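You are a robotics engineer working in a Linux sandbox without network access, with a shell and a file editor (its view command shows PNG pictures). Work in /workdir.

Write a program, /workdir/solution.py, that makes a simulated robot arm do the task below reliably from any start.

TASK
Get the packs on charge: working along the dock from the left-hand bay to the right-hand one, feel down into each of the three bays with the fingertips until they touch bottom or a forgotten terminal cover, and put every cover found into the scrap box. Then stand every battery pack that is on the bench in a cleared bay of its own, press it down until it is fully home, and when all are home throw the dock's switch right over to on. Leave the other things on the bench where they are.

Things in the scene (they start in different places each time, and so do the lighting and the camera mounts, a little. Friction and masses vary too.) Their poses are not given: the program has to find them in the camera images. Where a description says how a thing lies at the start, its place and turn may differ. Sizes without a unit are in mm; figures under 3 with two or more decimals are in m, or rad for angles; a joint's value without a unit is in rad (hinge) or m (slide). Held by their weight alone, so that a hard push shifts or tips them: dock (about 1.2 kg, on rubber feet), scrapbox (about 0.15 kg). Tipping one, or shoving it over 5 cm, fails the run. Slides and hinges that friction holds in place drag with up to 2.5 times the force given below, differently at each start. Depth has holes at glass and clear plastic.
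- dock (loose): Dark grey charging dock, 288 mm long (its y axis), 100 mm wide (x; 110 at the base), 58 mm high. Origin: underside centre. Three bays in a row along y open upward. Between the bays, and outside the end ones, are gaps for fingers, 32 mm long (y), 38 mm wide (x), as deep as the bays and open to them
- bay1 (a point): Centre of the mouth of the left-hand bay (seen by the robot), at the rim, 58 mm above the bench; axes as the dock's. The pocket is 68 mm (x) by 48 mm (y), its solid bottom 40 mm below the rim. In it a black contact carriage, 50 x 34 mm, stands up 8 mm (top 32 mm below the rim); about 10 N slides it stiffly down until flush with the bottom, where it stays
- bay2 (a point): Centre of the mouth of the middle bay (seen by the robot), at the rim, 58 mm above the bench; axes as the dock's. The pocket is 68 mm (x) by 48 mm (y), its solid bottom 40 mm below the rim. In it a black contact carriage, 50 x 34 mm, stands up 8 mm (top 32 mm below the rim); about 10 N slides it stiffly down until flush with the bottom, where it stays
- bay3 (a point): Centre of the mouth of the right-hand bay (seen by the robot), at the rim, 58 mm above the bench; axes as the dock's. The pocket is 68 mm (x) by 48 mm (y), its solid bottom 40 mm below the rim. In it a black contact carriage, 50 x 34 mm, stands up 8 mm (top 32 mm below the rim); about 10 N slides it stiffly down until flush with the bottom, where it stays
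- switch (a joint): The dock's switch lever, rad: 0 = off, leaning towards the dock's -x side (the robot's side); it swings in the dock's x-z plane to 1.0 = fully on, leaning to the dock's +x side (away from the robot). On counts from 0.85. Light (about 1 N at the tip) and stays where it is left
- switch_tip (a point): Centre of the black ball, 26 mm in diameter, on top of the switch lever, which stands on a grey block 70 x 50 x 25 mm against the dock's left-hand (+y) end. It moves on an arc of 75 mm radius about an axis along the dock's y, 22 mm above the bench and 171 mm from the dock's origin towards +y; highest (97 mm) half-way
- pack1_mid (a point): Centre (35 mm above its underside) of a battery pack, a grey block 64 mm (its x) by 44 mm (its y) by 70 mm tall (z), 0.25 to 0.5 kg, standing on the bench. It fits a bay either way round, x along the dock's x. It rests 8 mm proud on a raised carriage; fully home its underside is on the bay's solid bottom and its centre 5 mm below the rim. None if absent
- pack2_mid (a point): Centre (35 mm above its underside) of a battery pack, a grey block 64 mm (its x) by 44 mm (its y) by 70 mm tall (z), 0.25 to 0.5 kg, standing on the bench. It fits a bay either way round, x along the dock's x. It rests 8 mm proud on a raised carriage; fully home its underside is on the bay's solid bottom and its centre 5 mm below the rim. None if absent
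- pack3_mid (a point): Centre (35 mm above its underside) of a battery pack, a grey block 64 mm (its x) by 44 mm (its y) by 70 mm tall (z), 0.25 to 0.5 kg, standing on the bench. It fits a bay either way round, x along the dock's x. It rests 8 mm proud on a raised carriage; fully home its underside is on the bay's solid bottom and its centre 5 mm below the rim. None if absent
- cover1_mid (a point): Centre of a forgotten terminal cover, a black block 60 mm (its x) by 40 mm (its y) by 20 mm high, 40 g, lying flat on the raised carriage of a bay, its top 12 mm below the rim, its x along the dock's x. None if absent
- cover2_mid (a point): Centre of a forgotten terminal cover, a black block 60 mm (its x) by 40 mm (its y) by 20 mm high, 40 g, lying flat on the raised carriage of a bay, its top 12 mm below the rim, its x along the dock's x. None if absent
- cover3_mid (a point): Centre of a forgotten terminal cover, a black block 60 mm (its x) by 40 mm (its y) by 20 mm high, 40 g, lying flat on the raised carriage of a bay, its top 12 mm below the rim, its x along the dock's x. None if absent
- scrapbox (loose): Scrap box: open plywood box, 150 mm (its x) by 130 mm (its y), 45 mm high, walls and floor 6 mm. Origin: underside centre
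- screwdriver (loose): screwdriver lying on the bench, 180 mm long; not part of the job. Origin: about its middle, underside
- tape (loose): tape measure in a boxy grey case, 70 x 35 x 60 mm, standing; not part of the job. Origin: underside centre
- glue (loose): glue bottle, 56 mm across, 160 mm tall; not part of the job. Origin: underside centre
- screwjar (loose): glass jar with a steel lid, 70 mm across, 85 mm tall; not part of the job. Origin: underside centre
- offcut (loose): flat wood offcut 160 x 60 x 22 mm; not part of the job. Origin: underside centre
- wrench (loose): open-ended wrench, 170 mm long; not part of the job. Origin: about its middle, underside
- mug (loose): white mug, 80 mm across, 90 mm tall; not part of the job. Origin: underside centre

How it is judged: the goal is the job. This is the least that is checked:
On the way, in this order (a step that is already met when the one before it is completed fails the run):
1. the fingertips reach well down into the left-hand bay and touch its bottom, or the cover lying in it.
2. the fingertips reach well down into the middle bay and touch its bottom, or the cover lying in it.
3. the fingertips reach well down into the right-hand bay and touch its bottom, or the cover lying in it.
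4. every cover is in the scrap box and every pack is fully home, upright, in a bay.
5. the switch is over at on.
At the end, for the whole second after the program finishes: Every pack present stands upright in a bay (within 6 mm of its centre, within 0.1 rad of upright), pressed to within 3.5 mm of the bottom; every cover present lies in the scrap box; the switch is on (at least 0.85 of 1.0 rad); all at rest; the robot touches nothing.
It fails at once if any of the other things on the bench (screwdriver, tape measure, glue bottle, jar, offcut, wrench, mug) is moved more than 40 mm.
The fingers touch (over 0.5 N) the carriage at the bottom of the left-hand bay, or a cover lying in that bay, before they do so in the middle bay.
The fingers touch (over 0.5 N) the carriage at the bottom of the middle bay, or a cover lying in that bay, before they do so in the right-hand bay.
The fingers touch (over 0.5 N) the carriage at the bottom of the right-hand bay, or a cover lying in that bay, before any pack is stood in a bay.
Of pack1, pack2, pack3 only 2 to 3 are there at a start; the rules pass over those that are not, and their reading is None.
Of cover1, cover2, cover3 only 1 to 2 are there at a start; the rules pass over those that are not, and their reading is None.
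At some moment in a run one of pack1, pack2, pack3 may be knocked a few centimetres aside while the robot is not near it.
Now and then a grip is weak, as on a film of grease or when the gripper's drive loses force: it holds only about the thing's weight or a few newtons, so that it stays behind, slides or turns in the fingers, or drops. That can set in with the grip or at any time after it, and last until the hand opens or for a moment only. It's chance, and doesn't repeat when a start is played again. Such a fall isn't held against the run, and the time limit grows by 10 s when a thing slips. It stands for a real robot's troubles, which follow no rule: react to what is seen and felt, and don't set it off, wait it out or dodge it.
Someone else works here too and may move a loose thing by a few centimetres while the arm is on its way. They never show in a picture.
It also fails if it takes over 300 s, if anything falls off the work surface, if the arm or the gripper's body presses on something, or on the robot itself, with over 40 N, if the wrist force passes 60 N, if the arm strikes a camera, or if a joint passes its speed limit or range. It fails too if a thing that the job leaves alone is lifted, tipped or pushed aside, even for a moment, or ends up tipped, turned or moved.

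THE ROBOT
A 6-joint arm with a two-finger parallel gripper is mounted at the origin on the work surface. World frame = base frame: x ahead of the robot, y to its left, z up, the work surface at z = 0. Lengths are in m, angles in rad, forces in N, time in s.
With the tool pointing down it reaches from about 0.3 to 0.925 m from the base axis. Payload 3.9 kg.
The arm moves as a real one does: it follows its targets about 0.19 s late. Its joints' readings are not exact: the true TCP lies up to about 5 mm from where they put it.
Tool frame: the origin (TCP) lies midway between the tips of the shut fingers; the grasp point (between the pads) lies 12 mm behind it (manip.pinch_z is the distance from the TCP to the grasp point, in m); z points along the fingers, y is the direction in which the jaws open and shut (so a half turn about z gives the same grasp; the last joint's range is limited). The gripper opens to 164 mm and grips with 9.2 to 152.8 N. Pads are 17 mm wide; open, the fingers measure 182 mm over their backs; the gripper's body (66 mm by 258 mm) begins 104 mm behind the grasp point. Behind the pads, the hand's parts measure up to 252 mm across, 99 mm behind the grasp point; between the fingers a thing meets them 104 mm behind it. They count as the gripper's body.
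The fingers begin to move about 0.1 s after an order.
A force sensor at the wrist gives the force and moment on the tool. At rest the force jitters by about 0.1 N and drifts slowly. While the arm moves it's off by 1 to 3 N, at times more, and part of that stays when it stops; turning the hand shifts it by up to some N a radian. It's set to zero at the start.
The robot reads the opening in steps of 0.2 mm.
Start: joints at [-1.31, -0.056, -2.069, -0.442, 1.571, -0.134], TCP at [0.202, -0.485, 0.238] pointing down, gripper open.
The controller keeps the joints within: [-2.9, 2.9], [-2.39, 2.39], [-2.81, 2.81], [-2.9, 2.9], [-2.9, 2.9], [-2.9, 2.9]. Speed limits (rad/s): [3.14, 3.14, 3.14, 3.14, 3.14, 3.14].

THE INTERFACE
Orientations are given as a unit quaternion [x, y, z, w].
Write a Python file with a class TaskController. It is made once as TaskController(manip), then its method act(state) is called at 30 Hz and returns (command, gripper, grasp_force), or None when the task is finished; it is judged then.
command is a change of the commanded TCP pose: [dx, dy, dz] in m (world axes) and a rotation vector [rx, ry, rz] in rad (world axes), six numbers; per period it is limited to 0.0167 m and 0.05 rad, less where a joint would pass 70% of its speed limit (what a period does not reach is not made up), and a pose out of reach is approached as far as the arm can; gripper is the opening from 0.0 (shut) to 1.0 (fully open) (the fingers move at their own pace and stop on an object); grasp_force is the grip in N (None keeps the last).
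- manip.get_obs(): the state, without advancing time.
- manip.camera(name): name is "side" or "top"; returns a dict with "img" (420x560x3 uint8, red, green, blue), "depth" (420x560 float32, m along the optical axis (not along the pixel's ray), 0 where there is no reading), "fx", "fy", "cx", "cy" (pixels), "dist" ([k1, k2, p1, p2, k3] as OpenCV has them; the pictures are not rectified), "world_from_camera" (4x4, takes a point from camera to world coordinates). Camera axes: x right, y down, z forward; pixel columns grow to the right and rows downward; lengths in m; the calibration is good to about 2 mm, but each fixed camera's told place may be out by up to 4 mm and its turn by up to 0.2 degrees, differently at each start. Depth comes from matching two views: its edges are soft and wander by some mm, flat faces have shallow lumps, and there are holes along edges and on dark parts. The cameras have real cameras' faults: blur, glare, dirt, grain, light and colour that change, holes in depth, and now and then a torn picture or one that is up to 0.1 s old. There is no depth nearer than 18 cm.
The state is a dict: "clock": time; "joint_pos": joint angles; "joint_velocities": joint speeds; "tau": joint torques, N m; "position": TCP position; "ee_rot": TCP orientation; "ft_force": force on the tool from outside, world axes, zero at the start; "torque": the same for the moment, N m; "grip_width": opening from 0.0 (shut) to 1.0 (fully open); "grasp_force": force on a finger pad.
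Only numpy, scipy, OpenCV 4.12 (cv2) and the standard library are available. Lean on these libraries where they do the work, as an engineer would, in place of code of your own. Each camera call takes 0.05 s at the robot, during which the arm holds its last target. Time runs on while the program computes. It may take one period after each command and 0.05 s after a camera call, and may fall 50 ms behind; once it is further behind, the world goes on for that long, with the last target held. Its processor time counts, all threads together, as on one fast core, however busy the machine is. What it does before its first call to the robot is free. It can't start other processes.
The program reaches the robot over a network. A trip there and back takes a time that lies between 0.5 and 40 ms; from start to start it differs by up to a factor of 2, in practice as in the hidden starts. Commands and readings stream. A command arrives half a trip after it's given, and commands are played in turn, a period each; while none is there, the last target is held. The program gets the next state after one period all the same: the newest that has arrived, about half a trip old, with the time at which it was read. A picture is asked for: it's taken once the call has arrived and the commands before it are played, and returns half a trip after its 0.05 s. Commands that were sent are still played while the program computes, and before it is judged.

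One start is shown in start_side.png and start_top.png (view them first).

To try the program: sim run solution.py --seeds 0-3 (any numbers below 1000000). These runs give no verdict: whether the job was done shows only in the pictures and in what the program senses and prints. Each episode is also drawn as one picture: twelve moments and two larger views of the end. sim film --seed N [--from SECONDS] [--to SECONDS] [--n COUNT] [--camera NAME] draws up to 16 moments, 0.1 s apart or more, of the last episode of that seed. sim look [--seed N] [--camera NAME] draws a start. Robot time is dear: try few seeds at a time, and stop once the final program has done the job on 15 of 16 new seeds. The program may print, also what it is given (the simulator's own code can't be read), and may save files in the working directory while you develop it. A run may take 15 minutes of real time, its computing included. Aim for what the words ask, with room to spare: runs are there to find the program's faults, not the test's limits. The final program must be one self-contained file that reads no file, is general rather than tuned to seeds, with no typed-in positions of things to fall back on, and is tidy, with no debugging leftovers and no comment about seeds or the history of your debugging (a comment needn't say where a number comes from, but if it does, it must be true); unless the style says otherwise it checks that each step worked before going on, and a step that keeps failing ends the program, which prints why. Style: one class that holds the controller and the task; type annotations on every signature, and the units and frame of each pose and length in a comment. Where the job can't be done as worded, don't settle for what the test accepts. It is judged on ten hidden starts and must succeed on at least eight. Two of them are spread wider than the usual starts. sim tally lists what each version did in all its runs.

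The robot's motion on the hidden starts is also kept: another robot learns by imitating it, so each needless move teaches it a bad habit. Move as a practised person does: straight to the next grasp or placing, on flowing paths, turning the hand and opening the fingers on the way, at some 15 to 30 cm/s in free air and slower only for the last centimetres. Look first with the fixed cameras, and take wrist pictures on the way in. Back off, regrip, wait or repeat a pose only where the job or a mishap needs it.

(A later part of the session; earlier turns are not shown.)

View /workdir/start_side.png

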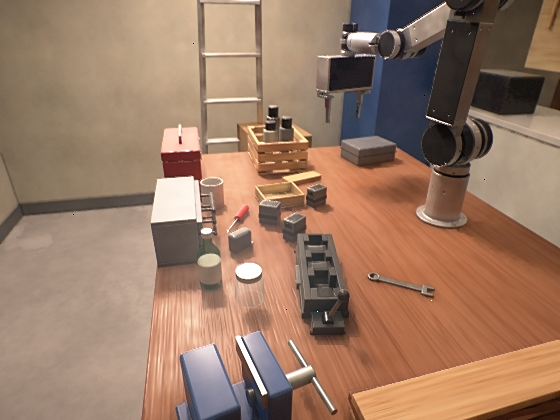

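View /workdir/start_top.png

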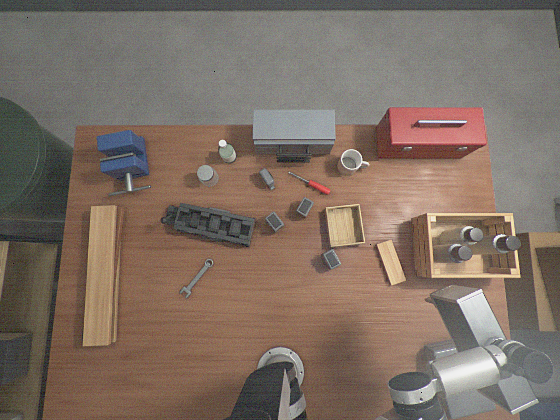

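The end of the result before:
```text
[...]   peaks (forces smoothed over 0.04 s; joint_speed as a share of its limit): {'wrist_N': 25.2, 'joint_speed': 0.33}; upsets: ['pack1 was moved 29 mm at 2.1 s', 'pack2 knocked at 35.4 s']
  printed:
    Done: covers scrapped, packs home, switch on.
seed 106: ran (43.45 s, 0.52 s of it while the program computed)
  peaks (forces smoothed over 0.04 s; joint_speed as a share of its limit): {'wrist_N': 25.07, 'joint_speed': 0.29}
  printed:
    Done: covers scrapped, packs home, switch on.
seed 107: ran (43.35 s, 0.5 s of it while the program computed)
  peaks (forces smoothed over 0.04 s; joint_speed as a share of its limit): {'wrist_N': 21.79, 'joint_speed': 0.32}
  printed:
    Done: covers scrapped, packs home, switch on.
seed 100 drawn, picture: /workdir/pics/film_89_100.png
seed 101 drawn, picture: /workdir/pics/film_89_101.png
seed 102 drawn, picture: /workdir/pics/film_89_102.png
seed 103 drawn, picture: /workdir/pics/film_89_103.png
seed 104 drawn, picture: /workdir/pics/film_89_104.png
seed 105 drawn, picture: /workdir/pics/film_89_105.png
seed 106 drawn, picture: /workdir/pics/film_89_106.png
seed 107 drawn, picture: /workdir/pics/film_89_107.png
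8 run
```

```bash
cd /workdir; sim run solution.py --seeds 108-115; python -c "
import cv2;print(cv2.imread('pics/film_89_100.png').shape)"
```

View /workdir/pics/film_89_104.png

```text
seed 108: ran (38.49 s, 0.62 s of it while the program computed)
  peaks (forces smoothed over 0.04 s; joint_speed as a share of its limit): {'wrist_N': 23.79, 'joint_speed': 0.27}; upsets: ['pack1 was moved 27 mm at 9.7 s']
  printed:
    Done: covers scrapped, packs home, switch on.
seed 109: ran (43.7 s, 0.57 s of it while the program computed)
  peaks (forces smoothed over 0.04 s; joint_speed as a share of its limit): {'wrist_N': 20.83, 'joint_speed': 0.3}
  printed:
    Done: covers scrapped, packs home, switch on.
seed 110: ran (38.29 s, 0.6 s of it while the program computed)
  peaks (forces smoothed over 0.04 s; joint_speed as a share of its limit): {'wrist_N': 24.53, 'joint_speed': 0.34}
  printed:
    Done: covers scrapped, packs home, switch on.
seed 111: ran (35.47 s, 0.65 s of it while the program computed)
  peaks (forces smoothed over 0.04 s; joint_speed as a share of its limit): {'wrist_N': 26.56, 'joint_speed': 0.36}; upsets: ['pack2 knocked at 13.7 s']
  printed:
    Done: covers scrapped, packs home, switch on.
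seed 112: ran (47.65 s, 0.52 s of it while the program computed)
  peaks (forces smoothed over 0.04 s; joint_speed as a share of its limit): {'wrist_N': 23.49, 'joint_speed': 0.34}
  printed:
    Done: covers scrapped, packs home, switch on.
seed 113: ran (36.32 s, 0.5 s of it while the program computed)
  peaks (forces smoothed over 0.04 s; joint_speed as a share of its limit): {'wrist_N': 22.21, 'joint_speed': 0.31}
  printed:
    Done: covers scrapped, packs home, switch on.
seed 114: ran (41.69 s, 0.53 s of it while the program computed)
  peaks (forces smoothed over 0.04 s; joint_speed as a share of its limit): {'wrist_N': 27.46, 'joint_speed': 0.37}; upsets: ['pack2 knocked at 11.7 s']
  printed:
    Done: covers scrapped, packs home, switch on.
seed 115: ran (40.88 s, 0.53 s of it while the program computed)
  peaks (forces smoothed over 0.04 s; joint_speed as a share of its limit): {'wrist_N': 30.85, 'joint_speed': 0.31}; upsets: ['pack1 knocked at 36.9 s']
  printed:
    Done: covers scrapped, packs home, switch on.
seed 108 drawn, picture: /workdir/pics/film_97_108.png
seed 109 drawn, picture: /workdir/pics/film_97_109.png
seed 110 drawn, picture: /workdir/pics/film_97_110.png
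seed 111 drawn, picture: /workdir/pics/film_97_111.png
seed 112 drawn, picture: /workdir/pics/film_97_112.png
seed 113 drawn, picture: /workdir/pics/film_97_113.png
seed 114 drawn, picture: /workdir/pics/film_97_114.png
seed 115 drawn, picture: /workdir/pics/film_97_115.png
8 run
(1125, 1200, 3)
```

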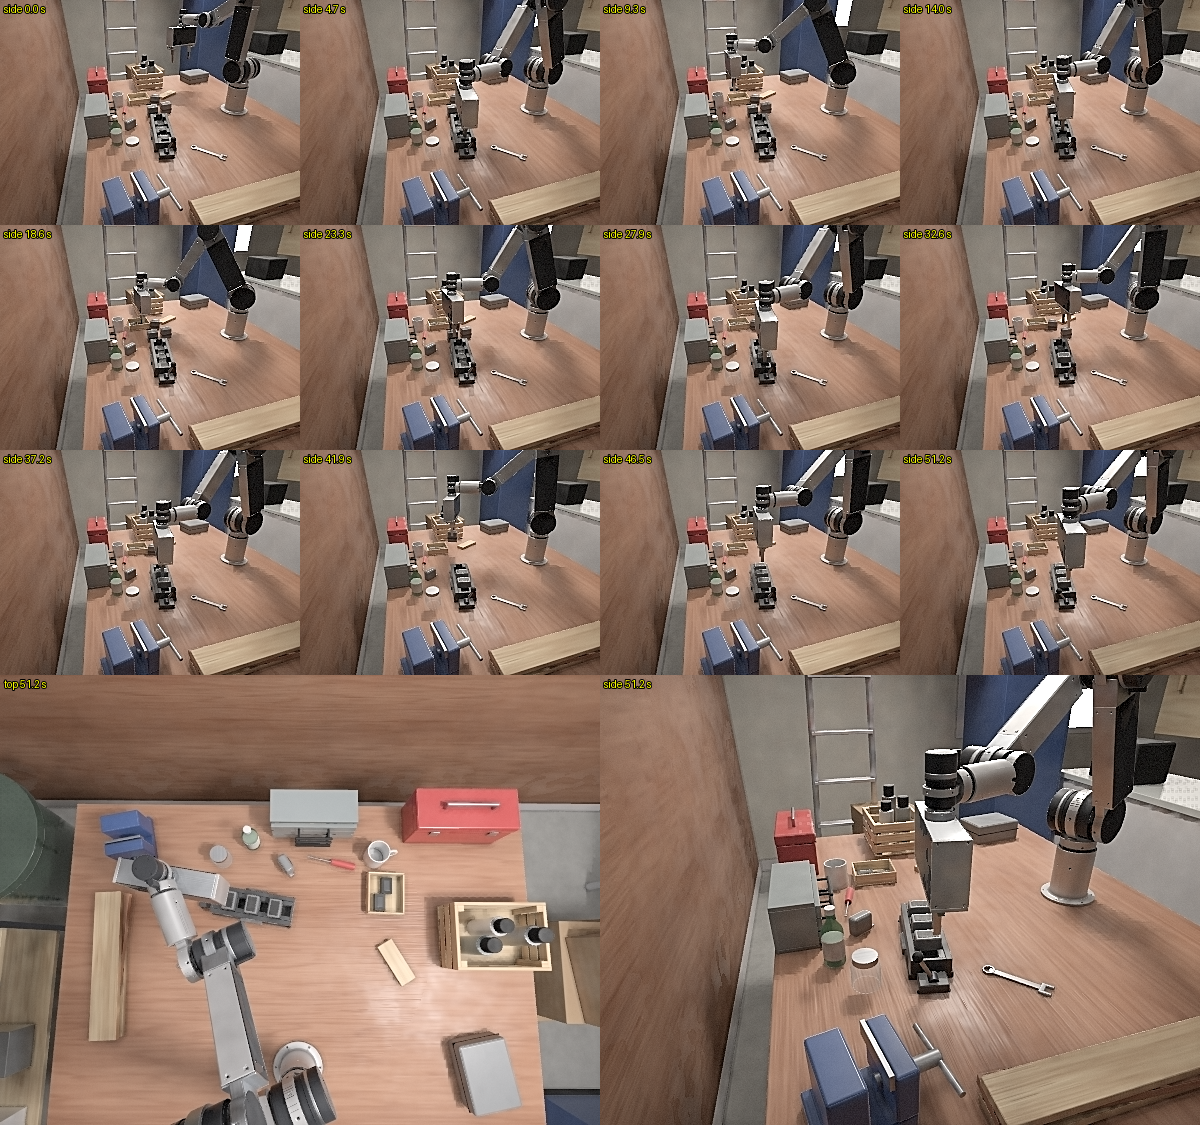

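```bash
cd /workdir; python -c "
import cv2,glob,numpy as np
for k in range(4):
    rows=[]
    for s in range(100+4*k,104+4*k):
        im=cv2.imread(glob.glob(f'pics/film_*_{s}.png')[0])
        t=im[790:1030,90:530]; d=im[800:1040,760:1060]
        r=cv2.resize(np.hstack([t,d]),None,fx=1.6,fy=1.6,interpolation=cv2.INTER_CUBIC)
        cv2.putText(r,str(s),(5,25),0,0.9,(0,255,255),2); rows.append(r)
    cv2.imwrite(f'end{k}.png',np.vstack(rows))
"; sim tally | tail -3; cmp solution.py v17.py
```

View /workdir/end0.png

View /workdir/end1.png

View /workdir/end2.png

View /workdir/end3.png

```text
version 15, inj.py: 2 runs, on seeds 23-24; peak wrist force 49 N, highest fall 33 mm, largest shift of a thing to be left alone 0 mm
version 16, inj.py: 2 runs, on seeds 23-24; peak wrist force 28 N, highest fall 33 mm, largest shift of a thing to be left alone 0 mm
version 17, solution.py as it stands: 16 runs, on seeds 100-115; peak wrist force 31 N, highest fall 20 mm, largest shift of a thing to be left alone 23 mm
```

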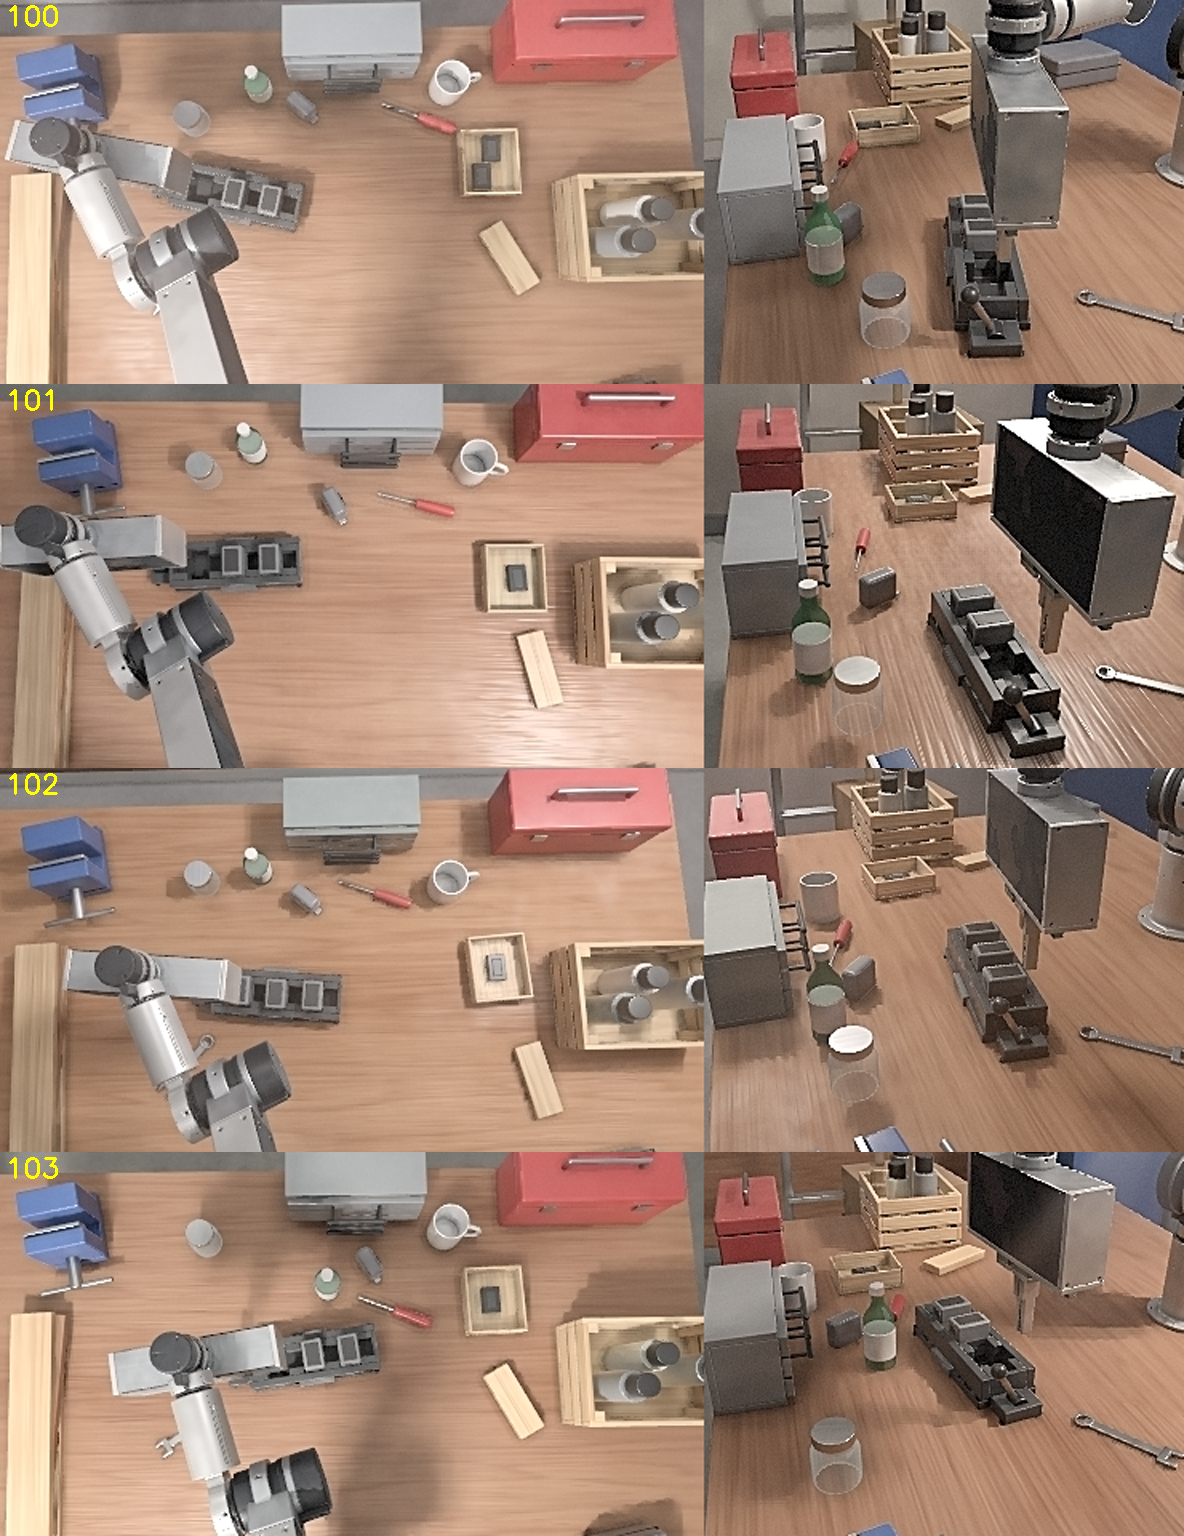

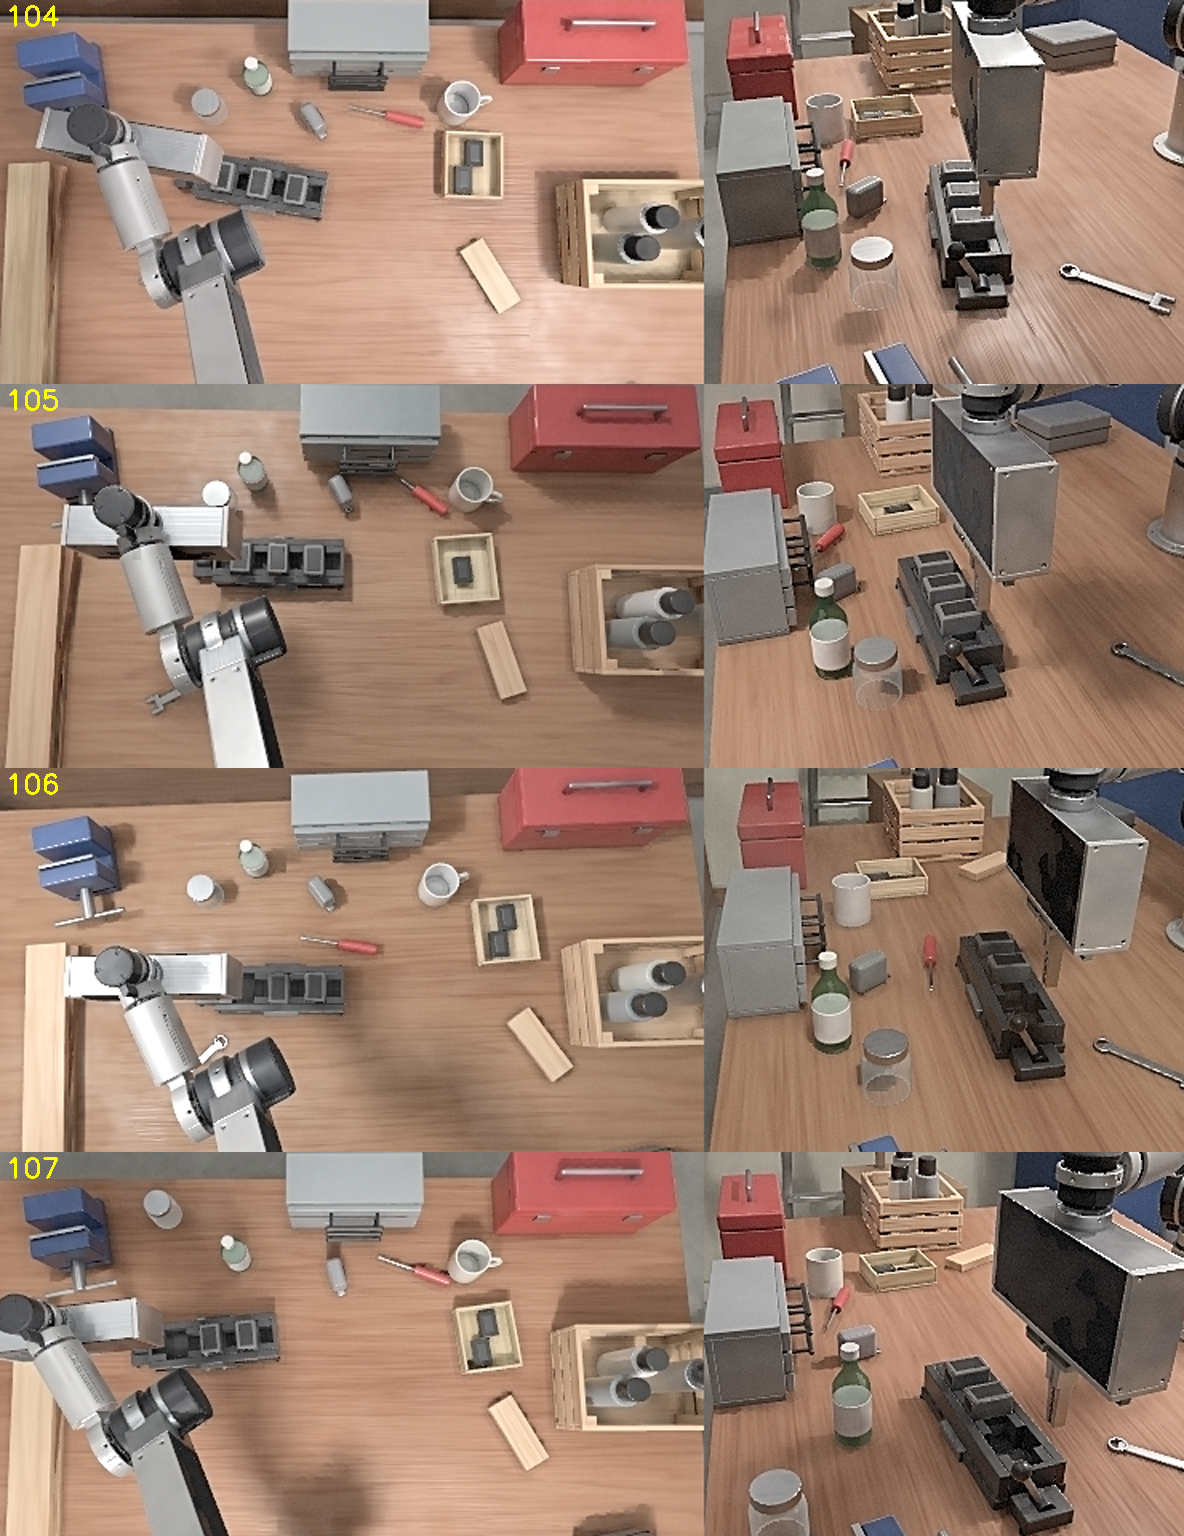

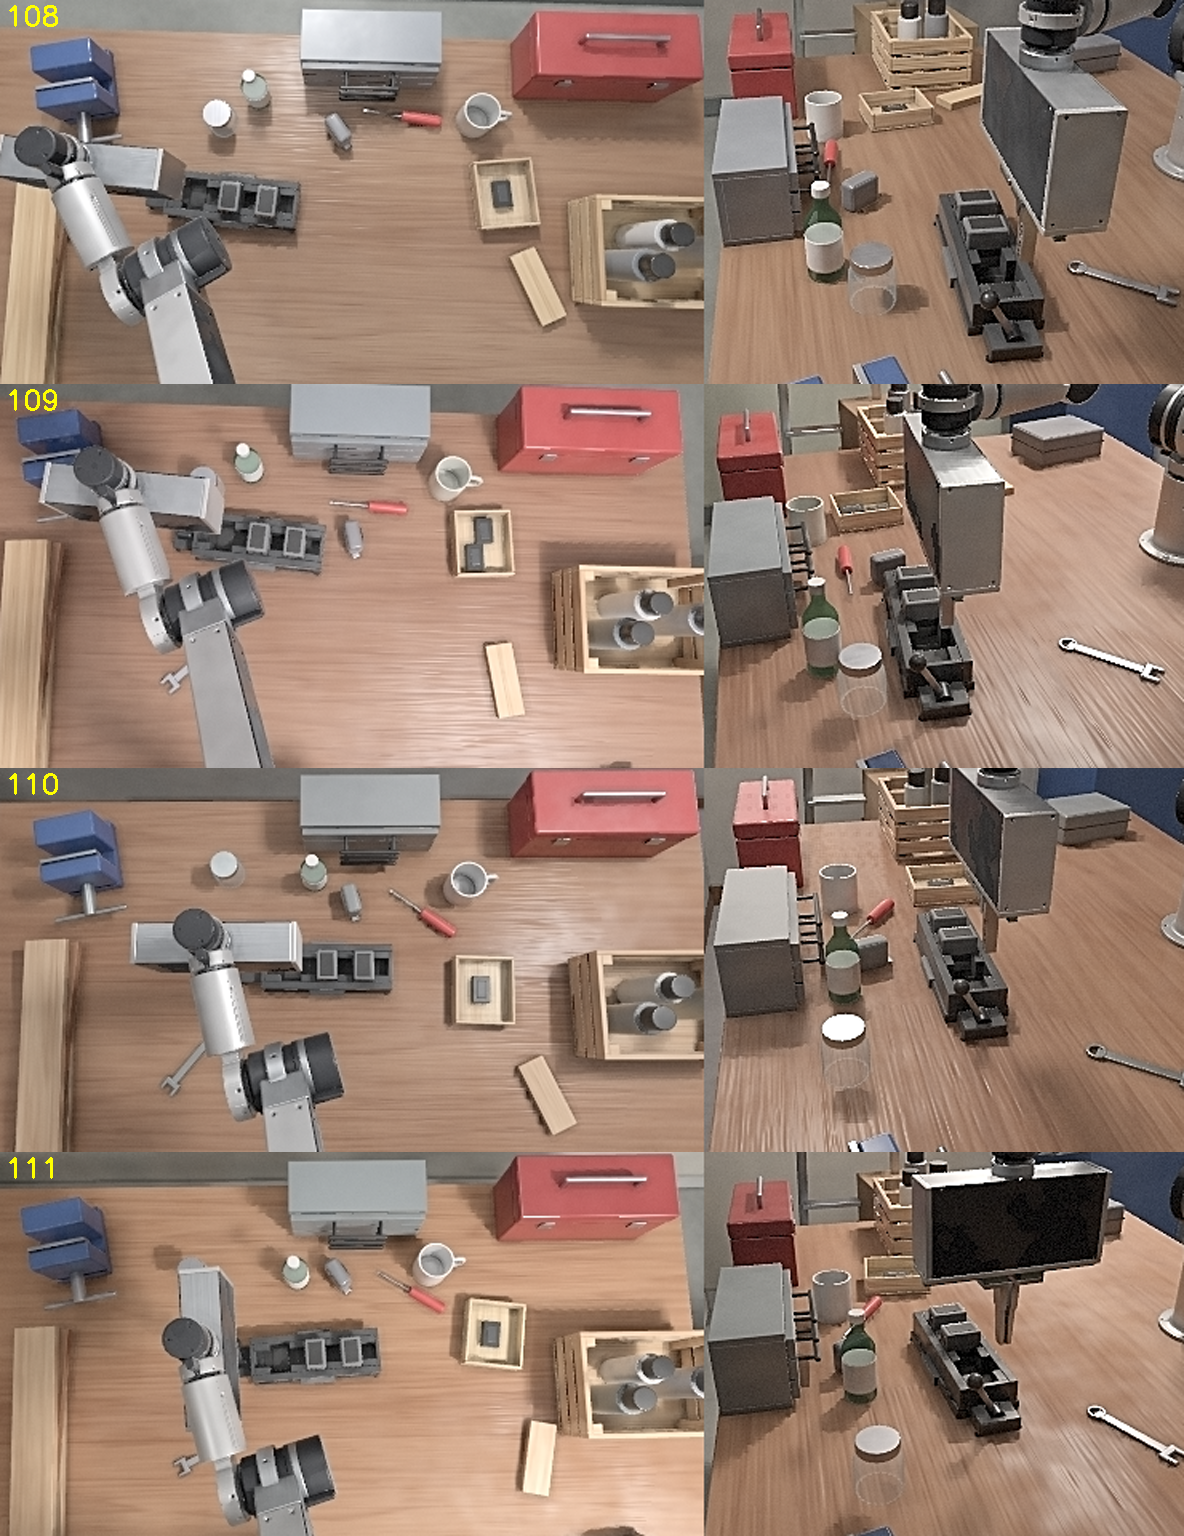

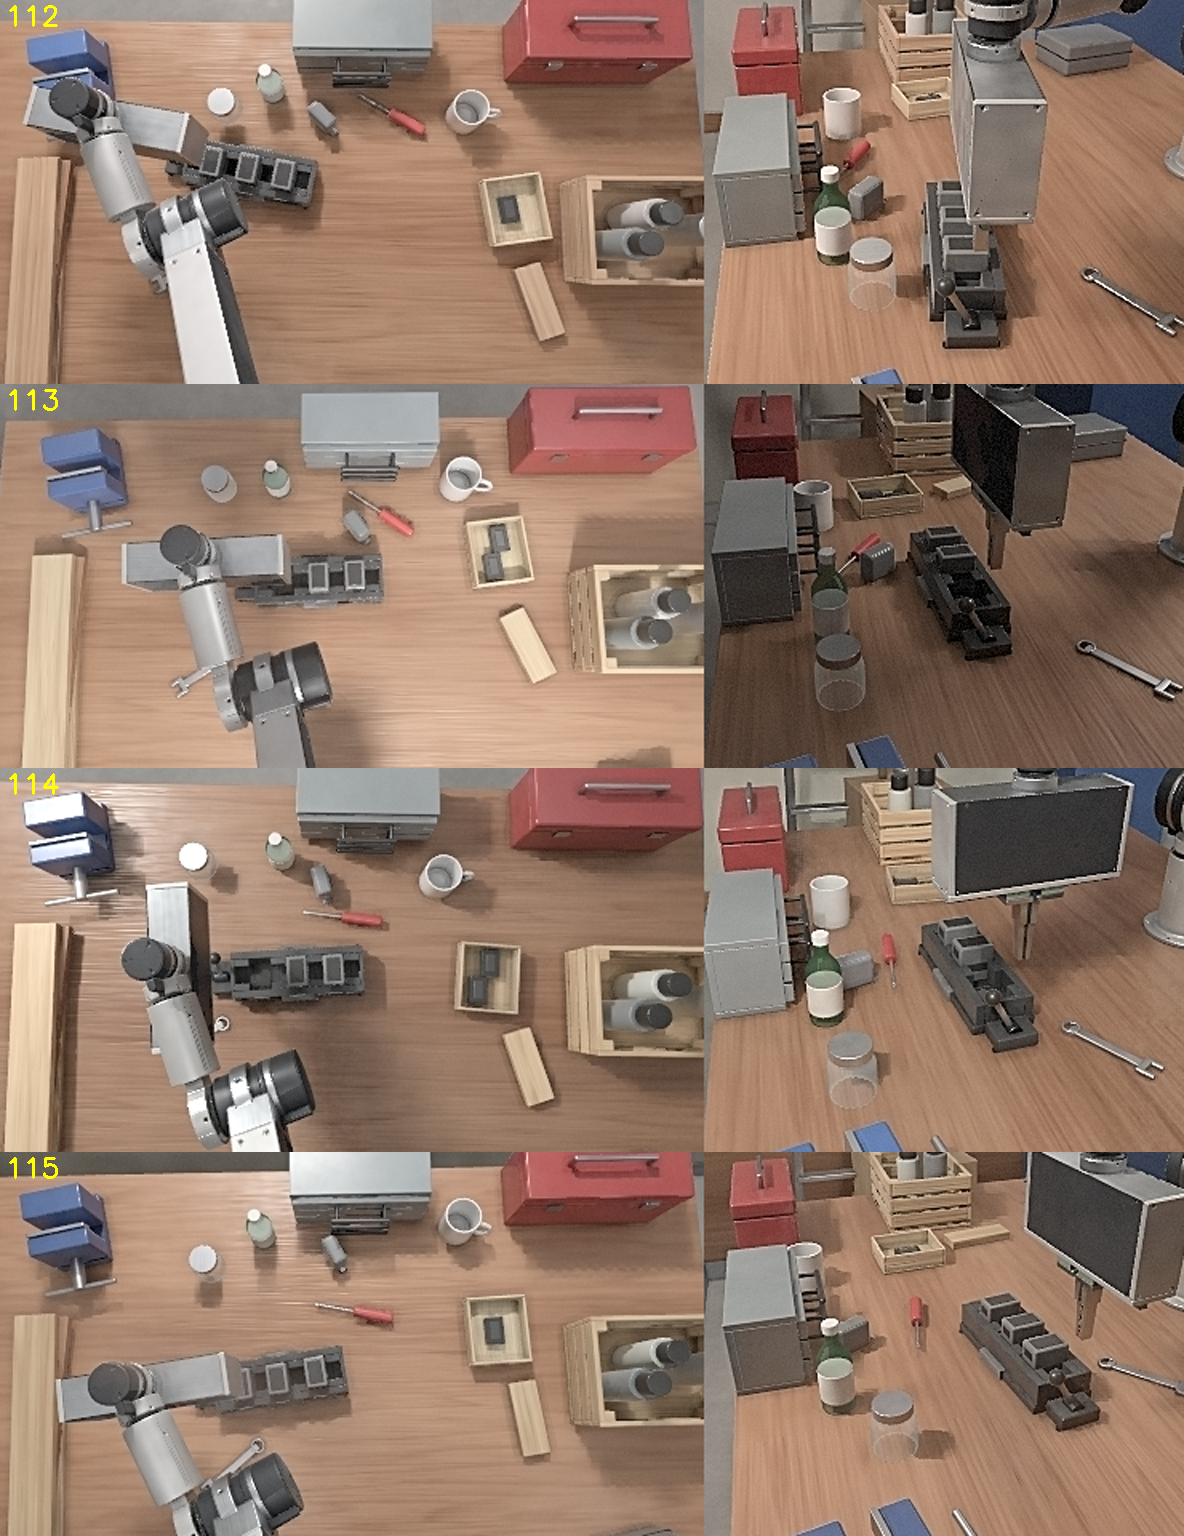

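```bash
cd /workdir; sim tally --help 2>&1 | head; python -c "
import cv2,glob,numpy as np
rows=[]
for s in range(100,116):
    im=cv2.imread(glob.glob(f'pics/film_*_{s}.png')[0])
    a=im[0:225,0:300]; b=im[450:675,900:1200]
    g=lambda x:cv2.cvtColor(x,cv2.COLOR_BGR2GRAY)
    r=np.dstack([g(a),g(a),g(b)])[50:190,70:260]
    r=cv2.resize(r,None,fx=2.2,fy=2.2,interpolation=cv2.INTER_CUBIC)
    cv2.putText(r,str(s),(5,25),0,0.9,(0,255,255),2); rows.append(r)
cv2.imwrite('diff.png',np.vstack([np.hstack(rows[i:i+4]) for i in range(0,16,4)]))
"
```

View /workdir/diff.png

```text
usage: sim tally [-h] [program]

positional arguments:
  program

options:
  -h, --help  show this help message and exit
```

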